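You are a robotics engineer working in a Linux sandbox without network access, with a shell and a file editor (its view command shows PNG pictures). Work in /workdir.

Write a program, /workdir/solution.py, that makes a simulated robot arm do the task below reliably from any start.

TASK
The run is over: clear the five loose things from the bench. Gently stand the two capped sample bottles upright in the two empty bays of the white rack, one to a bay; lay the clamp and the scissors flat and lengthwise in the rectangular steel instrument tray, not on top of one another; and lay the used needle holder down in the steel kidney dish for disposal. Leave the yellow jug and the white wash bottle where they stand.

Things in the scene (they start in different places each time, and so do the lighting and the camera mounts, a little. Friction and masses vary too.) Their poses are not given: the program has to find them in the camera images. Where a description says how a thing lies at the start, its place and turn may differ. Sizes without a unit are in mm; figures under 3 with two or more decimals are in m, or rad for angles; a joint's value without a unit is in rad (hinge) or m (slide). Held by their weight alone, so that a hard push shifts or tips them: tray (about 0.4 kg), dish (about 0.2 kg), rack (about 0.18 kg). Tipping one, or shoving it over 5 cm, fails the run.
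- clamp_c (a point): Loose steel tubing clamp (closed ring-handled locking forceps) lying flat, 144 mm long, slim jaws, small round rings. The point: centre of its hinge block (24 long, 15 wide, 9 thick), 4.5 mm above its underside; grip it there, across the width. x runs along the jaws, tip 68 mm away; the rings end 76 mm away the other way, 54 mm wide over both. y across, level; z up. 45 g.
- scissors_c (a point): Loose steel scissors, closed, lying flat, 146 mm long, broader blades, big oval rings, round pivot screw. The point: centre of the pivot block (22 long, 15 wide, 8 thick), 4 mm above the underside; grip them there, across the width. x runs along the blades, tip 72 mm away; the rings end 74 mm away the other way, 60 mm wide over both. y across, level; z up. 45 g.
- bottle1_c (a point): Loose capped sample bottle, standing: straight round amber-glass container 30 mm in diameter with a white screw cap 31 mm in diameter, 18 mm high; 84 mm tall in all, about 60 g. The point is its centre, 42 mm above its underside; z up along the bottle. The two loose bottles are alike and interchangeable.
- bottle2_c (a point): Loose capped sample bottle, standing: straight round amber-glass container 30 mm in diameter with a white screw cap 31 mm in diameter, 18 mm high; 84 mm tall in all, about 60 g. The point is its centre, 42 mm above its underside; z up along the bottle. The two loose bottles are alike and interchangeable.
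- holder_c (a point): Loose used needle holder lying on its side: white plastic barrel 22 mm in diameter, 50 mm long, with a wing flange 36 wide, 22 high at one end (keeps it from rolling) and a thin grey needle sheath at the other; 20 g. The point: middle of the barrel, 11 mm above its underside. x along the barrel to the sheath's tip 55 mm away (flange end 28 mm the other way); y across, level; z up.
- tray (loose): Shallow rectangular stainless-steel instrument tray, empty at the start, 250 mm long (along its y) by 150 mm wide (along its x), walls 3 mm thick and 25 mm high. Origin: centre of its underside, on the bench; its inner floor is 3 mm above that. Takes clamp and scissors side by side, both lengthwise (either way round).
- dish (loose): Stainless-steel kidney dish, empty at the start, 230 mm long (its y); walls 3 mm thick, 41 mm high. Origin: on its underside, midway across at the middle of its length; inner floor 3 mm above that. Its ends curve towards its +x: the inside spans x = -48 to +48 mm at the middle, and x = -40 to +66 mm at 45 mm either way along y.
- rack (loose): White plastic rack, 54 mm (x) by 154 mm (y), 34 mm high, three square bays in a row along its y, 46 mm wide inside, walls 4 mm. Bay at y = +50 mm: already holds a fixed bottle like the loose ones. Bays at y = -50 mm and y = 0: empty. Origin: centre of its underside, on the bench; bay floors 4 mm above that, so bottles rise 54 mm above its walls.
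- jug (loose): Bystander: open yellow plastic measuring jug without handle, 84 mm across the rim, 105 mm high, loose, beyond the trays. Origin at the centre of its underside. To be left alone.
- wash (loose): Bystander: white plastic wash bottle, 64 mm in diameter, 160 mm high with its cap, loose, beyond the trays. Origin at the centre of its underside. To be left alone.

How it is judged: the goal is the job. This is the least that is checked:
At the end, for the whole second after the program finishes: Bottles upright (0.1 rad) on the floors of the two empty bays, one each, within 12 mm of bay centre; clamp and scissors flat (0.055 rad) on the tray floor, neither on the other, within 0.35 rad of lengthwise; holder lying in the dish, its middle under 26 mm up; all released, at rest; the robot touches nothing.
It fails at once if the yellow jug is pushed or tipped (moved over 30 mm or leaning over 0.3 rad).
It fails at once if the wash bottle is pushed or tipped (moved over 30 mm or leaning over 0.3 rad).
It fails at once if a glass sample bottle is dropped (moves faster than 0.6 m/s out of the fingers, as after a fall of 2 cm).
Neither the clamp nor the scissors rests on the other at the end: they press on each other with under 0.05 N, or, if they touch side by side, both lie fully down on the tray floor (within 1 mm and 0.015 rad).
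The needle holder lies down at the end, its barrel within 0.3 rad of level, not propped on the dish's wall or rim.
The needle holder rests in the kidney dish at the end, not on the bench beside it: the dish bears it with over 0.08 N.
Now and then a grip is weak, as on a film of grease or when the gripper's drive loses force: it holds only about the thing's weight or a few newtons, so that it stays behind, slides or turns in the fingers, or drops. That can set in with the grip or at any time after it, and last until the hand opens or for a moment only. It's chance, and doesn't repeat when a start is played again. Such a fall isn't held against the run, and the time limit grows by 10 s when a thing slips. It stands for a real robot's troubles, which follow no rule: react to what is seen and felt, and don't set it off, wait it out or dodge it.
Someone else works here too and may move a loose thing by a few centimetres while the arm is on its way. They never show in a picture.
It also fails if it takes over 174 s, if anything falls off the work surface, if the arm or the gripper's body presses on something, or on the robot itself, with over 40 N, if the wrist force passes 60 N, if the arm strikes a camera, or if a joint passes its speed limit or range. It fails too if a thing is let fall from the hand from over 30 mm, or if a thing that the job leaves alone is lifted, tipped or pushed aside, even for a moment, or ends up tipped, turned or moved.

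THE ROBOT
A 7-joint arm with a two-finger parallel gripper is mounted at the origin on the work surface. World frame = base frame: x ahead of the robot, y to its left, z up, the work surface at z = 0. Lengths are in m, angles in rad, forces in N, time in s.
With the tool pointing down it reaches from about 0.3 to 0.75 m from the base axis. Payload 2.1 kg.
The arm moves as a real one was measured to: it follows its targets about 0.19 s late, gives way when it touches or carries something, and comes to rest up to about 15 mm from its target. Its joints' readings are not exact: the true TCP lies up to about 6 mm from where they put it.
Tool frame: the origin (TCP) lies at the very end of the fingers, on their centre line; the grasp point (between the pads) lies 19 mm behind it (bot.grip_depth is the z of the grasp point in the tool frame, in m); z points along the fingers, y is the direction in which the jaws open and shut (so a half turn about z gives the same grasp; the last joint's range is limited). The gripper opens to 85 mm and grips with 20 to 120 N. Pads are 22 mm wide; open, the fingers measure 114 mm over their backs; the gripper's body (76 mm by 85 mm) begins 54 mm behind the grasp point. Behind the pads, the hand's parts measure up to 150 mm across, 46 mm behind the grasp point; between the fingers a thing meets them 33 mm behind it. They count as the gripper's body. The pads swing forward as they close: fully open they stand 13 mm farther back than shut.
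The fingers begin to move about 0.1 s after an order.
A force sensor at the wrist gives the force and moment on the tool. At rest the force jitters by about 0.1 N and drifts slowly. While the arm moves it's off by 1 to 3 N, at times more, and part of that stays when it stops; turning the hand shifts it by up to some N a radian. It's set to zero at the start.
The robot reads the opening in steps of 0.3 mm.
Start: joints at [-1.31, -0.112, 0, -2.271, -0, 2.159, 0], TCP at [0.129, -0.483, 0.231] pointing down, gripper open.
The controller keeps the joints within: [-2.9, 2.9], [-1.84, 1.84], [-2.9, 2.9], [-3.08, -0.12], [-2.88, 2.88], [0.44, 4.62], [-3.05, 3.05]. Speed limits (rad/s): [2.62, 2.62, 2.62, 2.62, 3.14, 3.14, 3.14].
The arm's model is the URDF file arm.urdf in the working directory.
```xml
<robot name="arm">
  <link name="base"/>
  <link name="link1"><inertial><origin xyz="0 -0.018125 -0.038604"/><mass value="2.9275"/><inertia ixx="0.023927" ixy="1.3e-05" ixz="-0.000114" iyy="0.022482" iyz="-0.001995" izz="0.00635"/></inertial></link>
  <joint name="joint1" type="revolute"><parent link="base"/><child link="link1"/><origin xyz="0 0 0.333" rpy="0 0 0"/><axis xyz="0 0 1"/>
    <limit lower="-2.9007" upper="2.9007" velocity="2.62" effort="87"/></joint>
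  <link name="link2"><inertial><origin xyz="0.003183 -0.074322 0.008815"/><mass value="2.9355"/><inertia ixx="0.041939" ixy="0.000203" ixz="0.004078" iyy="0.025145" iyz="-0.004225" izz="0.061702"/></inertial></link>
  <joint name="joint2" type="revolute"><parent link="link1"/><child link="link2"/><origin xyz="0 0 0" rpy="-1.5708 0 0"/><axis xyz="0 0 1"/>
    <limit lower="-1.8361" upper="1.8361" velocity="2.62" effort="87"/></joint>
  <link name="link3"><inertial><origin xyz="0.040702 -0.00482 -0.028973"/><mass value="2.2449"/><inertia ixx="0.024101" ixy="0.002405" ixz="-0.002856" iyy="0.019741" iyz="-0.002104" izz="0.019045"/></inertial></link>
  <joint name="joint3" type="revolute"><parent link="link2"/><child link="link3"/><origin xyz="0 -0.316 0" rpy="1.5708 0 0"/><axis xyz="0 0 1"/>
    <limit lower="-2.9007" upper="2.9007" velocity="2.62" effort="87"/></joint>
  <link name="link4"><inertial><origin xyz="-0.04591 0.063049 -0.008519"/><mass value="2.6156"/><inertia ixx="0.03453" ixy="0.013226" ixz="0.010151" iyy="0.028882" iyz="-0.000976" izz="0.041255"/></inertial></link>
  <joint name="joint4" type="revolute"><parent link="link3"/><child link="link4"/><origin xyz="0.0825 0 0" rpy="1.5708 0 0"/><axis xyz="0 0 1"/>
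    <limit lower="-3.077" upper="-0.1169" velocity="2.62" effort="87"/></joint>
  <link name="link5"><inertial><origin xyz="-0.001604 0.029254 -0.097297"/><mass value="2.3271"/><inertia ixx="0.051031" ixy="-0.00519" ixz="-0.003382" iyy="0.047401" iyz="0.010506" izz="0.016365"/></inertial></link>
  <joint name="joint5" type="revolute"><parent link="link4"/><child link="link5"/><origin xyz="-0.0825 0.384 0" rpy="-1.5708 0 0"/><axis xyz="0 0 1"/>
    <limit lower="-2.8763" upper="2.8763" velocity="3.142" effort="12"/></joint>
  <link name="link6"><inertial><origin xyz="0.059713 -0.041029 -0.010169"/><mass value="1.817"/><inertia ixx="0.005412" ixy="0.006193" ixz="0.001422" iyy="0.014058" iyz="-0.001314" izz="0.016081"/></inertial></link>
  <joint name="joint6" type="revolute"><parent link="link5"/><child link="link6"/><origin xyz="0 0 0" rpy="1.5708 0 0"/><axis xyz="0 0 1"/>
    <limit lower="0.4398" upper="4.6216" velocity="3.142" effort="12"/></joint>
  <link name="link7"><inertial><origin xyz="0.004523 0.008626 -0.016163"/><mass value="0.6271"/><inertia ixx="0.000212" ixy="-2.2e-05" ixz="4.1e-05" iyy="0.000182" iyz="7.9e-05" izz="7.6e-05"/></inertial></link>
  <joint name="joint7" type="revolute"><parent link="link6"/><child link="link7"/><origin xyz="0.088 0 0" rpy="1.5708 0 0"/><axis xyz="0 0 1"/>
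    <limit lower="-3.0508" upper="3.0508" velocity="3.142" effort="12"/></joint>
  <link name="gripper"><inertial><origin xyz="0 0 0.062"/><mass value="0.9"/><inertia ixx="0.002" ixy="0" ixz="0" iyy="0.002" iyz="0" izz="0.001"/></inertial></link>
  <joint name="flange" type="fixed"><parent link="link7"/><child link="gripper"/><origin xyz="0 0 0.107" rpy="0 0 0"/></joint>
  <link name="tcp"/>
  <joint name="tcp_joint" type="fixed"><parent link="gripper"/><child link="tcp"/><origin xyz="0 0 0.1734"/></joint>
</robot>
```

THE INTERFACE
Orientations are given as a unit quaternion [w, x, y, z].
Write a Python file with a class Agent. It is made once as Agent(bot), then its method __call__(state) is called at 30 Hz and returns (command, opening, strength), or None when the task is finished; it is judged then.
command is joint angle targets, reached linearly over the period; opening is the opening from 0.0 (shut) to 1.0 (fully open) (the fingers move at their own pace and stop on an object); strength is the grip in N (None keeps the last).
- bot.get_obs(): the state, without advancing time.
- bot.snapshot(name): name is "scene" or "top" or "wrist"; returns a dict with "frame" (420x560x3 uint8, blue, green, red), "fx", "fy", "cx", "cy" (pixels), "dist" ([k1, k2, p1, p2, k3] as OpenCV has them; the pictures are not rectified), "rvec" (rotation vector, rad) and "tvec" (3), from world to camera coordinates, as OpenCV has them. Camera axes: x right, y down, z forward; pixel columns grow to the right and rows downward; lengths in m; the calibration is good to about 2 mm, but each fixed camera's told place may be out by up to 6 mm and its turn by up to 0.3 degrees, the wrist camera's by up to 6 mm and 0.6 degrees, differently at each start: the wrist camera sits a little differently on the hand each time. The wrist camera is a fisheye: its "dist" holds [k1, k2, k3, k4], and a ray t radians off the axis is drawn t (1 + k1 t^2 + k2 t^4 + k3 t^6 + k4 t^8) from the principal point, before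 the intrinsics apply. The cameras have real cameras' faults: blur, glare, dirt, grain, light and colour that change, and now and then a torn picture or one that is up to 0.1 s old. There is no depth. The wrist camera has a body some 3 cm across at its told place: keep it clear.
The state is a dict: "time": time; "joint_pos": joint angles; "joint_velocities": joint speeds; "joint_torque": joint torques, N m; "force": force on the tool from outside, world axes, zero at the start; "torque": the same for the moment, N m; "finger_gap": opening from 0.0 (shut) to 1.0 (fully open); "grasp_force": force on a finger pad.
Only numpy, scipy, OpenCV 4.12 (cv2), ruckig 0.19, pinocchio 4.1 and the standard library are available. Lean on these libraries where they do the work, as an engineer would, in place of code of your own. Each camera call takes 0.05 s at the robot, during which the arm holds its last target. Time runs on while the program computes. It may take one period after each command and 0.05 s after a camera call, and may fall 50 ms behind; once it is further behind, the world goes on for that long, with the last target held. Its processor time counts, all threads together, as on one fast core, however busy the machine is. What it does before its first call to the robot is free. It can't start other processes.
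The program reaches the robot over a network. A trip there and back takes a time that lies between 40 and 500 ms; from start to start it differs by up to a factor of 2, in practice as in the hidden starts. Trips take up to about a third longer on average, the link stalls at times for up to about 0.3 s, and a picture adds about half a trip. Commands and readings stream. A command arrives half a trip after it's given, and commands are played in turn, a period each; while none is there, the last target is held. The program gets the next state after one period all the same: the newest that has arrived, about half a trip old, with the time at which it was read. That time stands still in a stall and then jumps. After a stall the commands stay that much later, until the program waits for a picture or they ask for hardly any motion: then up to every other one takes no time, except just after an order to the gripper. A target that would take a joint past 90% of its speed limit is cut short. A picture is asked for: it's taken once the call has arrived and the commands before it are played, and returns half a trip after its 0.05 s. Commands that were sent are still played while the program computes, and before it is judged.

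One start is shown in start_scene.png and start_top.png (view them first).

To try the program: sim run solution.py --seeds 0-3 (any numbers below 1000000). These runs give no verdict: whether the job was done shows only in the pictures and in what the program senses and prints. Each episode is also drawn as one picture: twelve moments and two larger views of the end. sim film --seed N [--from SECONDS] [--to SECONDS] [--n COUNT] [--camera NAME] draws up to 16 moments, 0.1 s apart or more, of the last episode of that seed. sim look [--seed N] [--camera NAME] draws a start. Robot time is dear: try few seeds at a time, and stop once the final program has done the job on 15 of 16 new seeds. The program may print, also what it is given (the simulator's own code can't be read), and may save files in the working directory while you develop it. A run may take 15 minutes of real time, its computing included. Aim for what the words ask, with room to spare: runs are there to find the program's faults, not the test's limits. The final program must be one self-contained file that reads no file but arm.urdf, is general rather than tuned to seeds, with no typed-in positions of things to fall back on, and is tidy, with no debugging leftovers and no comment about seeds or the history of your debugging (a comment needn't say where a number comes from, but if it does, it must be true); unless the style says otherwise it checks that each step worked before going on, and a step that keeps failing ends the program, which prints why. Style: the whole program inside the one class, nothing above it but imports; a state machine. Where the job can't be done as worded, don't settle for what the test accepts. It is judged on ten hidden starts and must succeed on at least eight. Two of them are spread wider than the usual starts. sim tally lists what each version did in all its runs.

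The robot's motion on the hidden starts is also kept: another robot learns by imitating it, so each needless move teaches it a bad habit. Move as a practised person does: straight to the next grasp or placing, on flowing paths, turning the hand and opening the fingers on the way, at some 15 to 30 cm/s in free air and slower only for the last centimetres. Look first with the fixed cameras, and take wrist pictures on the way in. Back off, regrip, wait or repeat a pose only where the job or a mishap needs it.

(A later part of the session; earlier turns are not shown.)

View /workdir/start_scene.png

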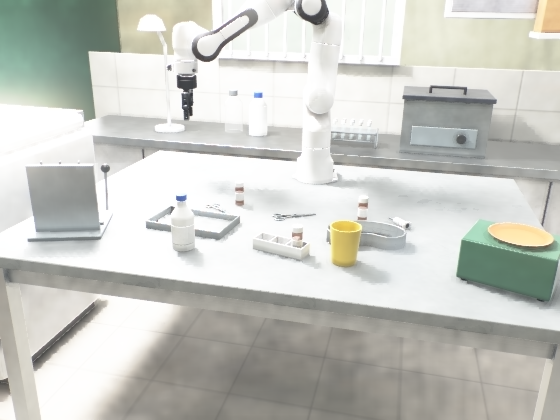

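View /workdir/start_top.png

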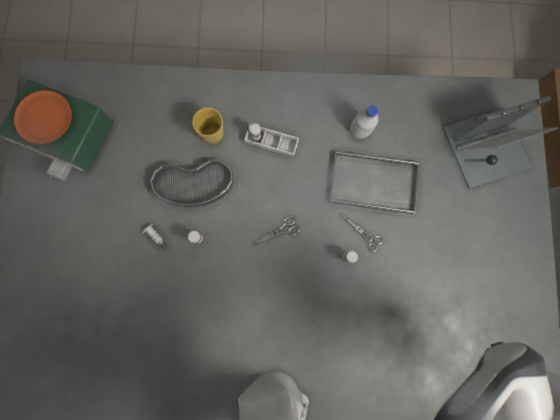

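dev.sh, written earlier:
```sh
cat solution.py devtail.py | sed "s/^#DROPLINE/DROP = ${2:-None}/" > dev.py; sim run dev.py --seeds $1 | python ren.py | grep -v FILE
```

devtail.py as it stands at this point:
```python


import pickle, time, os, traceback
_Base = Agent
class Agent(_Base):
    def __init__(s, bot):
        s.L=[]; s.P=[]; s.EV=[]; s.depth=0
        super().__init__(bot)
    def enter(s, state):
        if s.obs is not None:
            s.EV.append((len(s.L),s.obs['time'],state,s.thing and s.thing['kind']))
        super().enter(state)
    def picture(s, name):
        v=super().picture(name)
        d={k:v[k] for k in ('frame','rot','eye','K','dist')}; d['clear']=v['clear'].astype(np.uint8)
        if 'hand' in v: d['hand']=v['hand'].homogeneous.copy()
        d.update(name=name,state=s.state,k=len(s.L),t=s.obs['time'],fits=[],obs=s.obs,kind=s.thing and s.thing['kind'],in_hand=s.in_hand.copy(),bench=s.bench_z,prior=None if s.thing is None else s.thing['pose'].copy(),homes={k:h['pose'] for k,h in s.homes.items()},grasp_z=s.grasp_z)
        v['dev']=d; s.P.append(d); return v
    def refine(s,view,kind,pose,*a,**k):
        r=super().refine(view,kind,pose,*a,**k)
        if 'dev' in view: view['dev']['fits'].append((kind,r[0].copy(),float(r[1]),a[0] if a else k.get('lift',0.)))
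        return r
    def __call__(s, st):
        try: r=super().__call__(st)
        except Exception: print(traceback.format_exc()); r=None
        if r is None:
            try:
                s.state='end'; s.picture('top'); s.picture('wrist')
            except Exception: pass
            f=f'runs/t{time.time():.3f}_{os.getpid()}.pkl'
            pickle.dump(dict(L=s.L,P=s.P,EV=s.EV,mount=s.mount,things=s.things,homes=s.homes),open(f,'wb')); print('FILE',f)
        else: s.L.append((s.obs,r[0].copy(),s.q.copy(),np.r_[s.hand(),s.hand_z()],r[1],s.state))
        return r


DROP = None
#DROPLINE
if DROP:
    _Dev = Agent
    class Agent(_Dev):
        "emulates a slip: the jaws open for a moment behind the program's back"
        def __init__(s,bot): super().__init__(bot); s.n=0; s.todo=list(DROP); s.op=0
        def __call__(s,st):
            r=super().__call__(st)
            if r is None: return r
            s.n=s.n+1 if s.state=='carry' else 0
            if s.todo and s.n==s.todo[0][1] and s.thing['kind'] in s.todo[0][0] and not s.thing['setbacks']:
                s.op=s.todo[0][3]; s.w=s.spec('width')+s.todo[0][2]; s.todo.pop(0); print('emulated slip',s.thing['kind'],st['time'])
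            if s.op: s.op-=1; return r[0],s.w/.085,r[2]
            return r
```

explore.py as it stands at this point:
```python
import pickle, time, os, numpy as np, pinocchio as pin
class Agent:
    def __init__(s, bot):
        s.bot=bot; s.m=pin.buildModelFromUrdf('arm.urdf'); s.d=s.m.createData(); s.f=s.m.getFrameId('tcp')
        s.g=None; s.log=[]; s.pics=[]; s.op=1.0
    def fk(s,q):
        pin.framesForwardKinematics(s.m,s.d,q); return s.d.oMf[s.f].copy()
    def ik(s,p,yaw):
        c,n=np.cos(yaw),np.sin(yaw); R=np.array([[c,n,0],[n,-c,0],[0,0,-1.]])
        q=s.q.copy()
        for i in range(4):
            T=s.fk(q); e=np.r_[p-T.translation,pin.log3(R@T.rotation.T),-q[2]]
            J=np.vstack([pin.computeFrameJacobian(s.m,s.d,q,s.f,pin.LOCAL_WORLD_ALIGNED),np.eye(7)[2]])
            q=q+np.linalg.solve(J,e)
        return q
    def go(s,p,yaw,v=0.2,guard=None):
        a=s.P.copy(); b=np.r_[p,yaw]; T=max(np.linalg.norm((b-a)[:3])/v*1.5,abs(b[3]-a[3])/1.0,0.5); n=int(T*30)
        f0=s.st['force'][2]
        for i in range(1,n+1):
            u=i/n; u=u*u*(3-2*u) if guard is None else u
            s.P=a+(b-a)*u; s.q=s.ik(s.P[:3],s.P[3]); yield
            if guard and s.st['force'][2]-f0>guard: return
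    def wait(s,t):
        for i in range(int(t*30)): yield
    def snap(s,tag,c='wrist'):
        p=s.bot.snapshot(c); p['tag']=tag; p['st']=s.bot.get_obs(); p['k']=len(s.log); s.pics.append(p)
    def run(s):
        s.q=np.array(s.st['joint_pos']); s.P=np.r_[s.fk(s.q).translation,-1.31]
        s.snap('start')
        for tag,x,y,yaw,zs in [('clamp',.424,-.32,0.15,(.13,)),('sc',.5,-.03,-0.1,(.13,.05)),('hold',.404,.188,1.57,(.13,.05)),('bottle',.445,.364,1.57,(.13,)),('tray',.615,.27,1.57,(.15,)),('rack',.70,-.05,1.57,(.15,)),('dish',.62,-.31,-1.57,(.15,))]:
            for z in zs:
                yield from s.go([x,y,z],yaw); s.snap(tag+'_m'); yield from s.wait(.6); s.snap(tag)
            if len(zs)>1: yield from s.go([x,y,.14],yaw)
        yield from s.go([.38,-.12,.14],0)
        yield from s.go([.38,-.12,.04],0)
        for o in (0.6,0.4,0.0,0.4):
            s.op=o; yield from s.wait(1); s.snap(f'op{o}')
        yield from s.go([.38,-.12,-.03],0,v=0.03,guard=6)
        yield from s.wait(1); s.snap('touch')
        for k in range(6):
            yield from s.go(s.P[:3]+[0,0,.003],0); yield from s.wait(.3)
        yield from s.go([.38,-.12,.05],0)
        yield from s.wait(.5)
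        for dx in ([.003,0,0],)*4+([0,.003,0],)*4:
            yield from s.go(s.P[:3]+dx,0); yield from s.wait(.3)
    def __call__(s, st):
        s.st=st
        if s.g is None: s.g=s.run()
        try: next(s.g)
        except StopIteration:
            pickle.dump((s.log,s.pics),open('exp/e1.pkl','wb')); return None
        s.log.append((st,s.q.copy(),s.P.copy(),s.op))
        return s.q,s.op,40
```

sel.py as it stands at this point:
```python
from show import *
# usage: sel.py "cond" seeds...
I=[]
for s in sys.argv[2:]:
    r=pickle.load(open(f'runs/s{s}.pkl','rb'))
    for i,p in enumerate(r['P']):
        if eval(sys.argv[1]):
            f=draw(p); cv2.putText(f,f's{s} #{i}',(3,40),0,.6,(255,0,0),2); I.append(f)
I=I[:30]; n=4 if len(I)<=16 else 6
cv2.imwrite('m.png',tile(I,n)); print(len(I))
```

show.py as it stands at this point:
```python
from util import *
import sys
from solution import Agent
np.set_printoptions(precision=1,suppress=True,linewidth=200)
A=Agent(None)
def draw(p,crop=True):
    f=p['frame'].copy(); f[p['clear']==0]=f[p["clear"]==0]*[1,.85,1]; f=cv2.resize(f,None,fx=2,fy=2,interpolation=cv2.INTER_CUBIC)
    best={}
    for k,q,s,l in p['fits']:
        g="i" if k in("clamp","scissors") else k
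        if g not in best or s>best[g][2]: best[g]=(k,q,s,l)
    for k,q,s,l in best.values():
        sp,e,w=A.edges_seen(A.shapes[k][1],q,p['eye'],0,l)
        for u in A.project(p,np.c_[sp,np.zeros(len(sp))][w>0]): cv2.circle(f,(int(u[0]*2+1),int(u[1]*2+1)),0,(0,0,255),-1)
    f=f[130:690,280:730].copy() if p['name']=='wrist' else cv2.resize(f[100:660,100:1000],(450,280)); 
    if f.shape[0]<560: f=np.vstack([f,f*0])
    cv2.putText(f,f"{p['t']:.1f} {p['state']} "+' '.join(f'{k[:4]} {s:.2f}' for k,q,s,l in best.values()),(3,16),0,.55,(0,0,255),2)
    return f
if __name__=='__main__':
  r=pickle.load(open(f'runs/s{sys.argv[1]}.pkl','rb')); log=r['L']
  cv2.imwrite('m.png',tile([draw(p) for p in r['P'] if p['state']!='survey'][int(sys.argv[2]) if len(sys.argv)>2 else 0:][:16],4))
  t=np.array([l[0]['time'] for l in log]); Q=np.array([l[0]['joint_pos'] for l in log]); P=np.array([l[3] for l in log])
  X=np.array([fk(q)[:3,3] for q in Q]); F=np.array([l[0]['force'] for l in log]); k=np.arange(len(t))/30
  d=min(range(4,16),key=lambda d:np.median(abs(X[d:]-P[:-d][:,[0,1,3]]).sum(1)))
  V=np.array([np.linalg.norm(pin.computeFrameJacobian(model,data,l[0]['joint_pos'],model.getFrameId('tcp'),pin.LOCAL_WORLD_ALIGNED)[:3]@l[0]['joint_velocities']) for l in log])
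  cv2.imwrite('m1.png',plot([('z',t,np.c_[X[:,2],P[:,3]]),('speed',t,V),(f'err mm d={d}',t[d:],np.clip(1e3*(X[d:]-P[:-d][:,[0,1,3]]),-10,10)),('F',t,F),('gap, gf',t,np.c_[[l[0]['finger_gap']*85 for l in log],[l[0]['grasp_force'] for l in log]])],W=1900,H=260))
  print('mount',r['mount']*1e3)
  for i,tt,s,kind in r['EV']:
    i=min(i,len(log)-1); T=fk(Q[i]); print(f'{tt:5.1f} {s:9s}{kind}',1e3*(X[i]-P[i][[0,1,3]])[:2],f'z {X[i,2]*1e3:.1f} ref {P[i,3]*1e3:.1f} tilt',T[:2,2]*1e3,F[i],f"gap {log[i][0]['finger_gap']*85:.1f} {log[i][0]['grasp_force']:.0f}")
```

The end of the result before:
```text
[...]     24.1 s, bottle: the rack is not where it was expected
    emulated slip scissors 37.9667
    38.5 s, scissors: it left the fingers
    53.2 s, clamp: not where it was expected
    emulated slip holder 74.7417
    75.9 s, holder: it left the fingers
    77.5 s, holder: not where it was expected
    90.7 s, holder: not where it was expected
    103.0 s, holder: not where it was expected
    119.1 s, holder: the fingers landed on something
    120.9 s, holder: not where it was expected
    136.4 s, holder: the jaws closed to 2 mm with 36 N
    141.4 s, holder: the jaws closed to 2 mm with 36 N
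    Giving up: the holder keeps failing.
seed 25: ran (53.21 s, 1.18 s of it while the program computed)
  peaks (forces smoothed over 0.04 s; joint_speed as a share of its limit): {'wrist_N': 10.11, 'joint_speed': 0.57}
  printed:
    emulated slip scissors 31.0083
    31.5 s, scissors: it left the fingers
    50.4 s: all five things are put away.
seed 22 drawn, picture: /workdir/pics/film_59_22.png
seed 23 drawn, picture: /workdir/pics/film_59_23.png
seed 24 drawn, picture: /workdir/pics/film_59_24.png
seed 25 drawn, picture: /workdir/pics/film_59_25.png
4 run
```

```bash
cd /workdir; rm -f runs/t1*; python - <<'E'
s=open('devtail.py').read()
s=s.replace("d['clear']=v['clear'].astype(np.uint8)","d['clear']=cv2.imencode('.png',v['clear'].astype(np.uint8))[1]; d['frame']=cv2.imencode('.jpg',d['frame'],[cv2.IMWRITE_JPEG_QUALITY,97])[1]")
open('devtail.py','w').write(s)
s=open('util.py').read()
s+='''
def run(s):
    r=pickle.load(open(f'runs/s{s}.pkl','rb'))
    for p in r['P']:
        if p['frame'].ndim<3: p['frame']=cv2.imdecode(p['frame'],1); p['clear']=cv2.imdecode(p['clear'],0)
    return r
'''
open('util.py','w').write(s)
E
sed -i "s/pickle.load(open(f'runs\/s{s}.pkl','rb'))/run(s)/" sel.py t9.py; sed -i "s/pickle.load(open(f'runs\/s{sys.argv\[1\]}.pkl','rb'))/run(sys.argv[1])/" show.py
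python sel.py "p['t']>38 and p['state']!='end'" 23; cp m.png m1.png; bash dev.sh 24; python sel.py "p['t']<36" 24
```

View /workdir/m.png

View /workdir/m1.png

```text
18
seed 24: ran (74.48 s, 2.93 s of it while the program computed)
  peaks (forces smoothed over 0.04 s; joint_speed as a share of its limit): {'wrist_N': 19.09, 'joint_speed': 0.56}; upsets: ['clamp was moved 35 mm at 3.1 s']
  printed:
    4.5 s, bottle: not where it was expected
    16.4 s, fallen bottle: the jaws closed to 25 mm with 25 N
    17.9 s, fallen bottle: not where it was expected
    30.3 s, fallen bottle: not where it was expected
    42.2 s, bottle: not where it was expected
    59.5 s, fallen bottle: the jaws closed to 0 mm with 0 N
    62.5 s, fallen bottle: not where it was expected
    71.5 s, bottle: not where it was expected
    Giving up: the bottle keeps failing.
seed 24 drawn, picture: /workdir/pics/film_60_24.png
1 run
22
```

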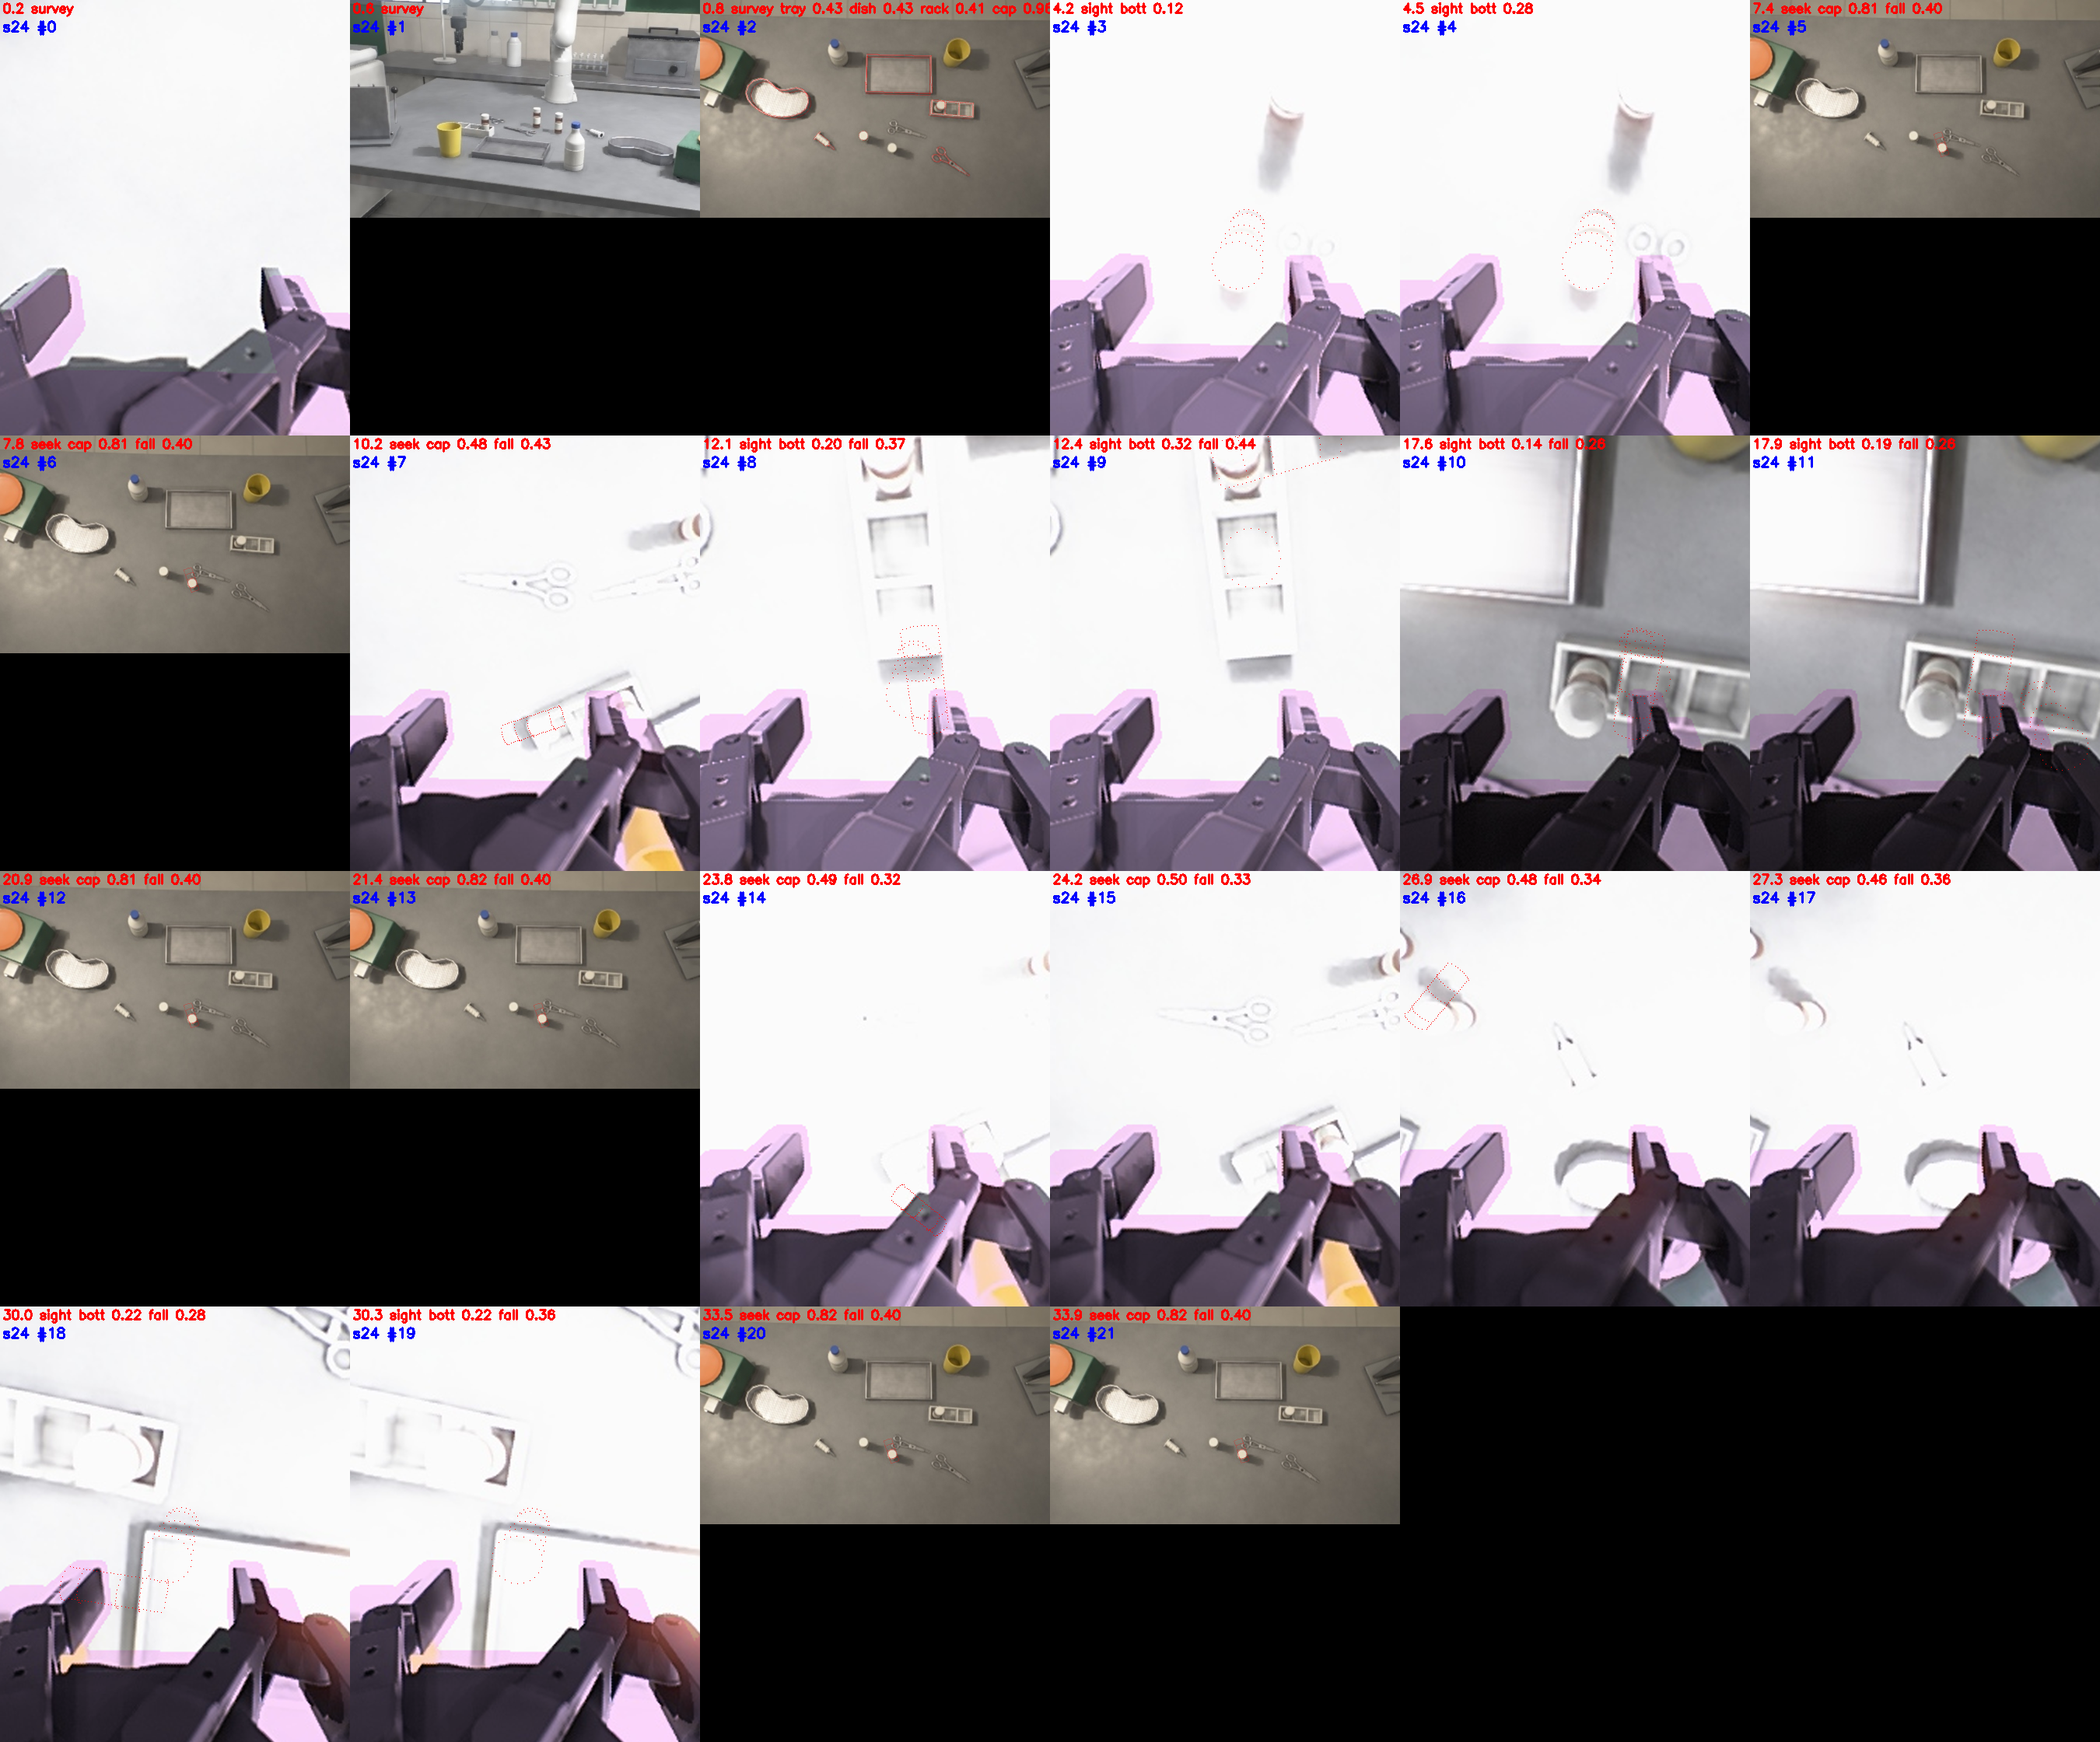

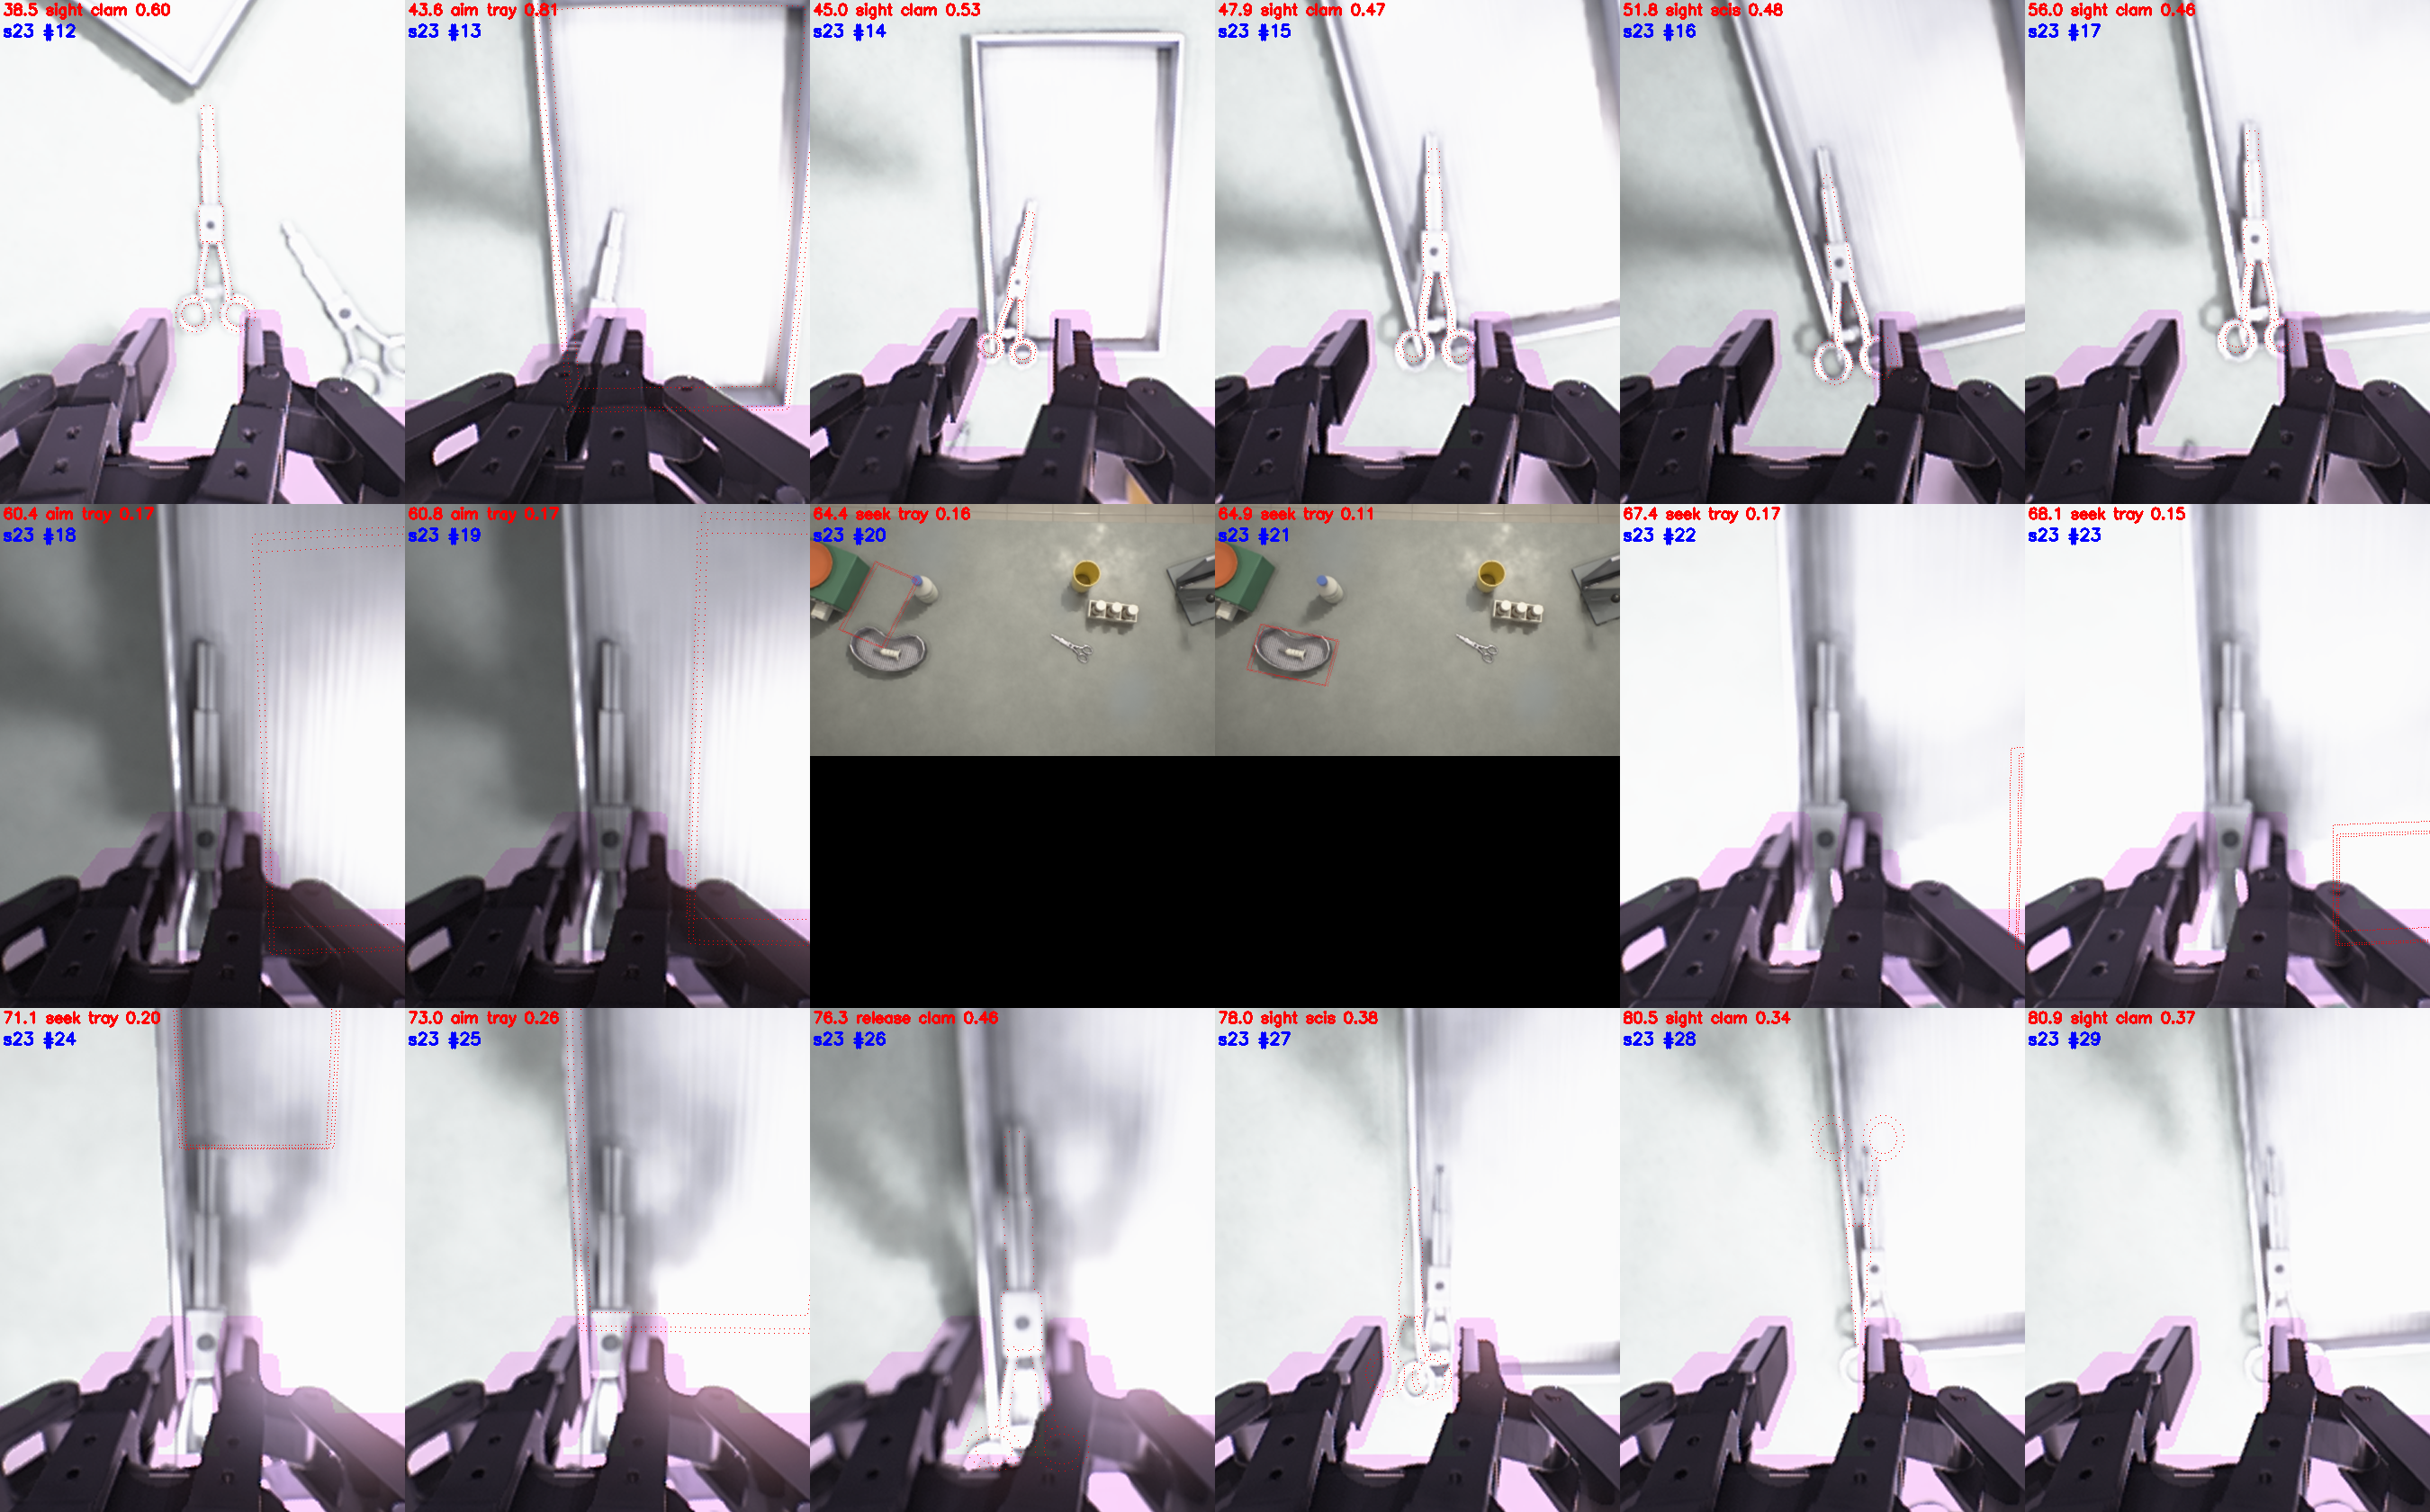

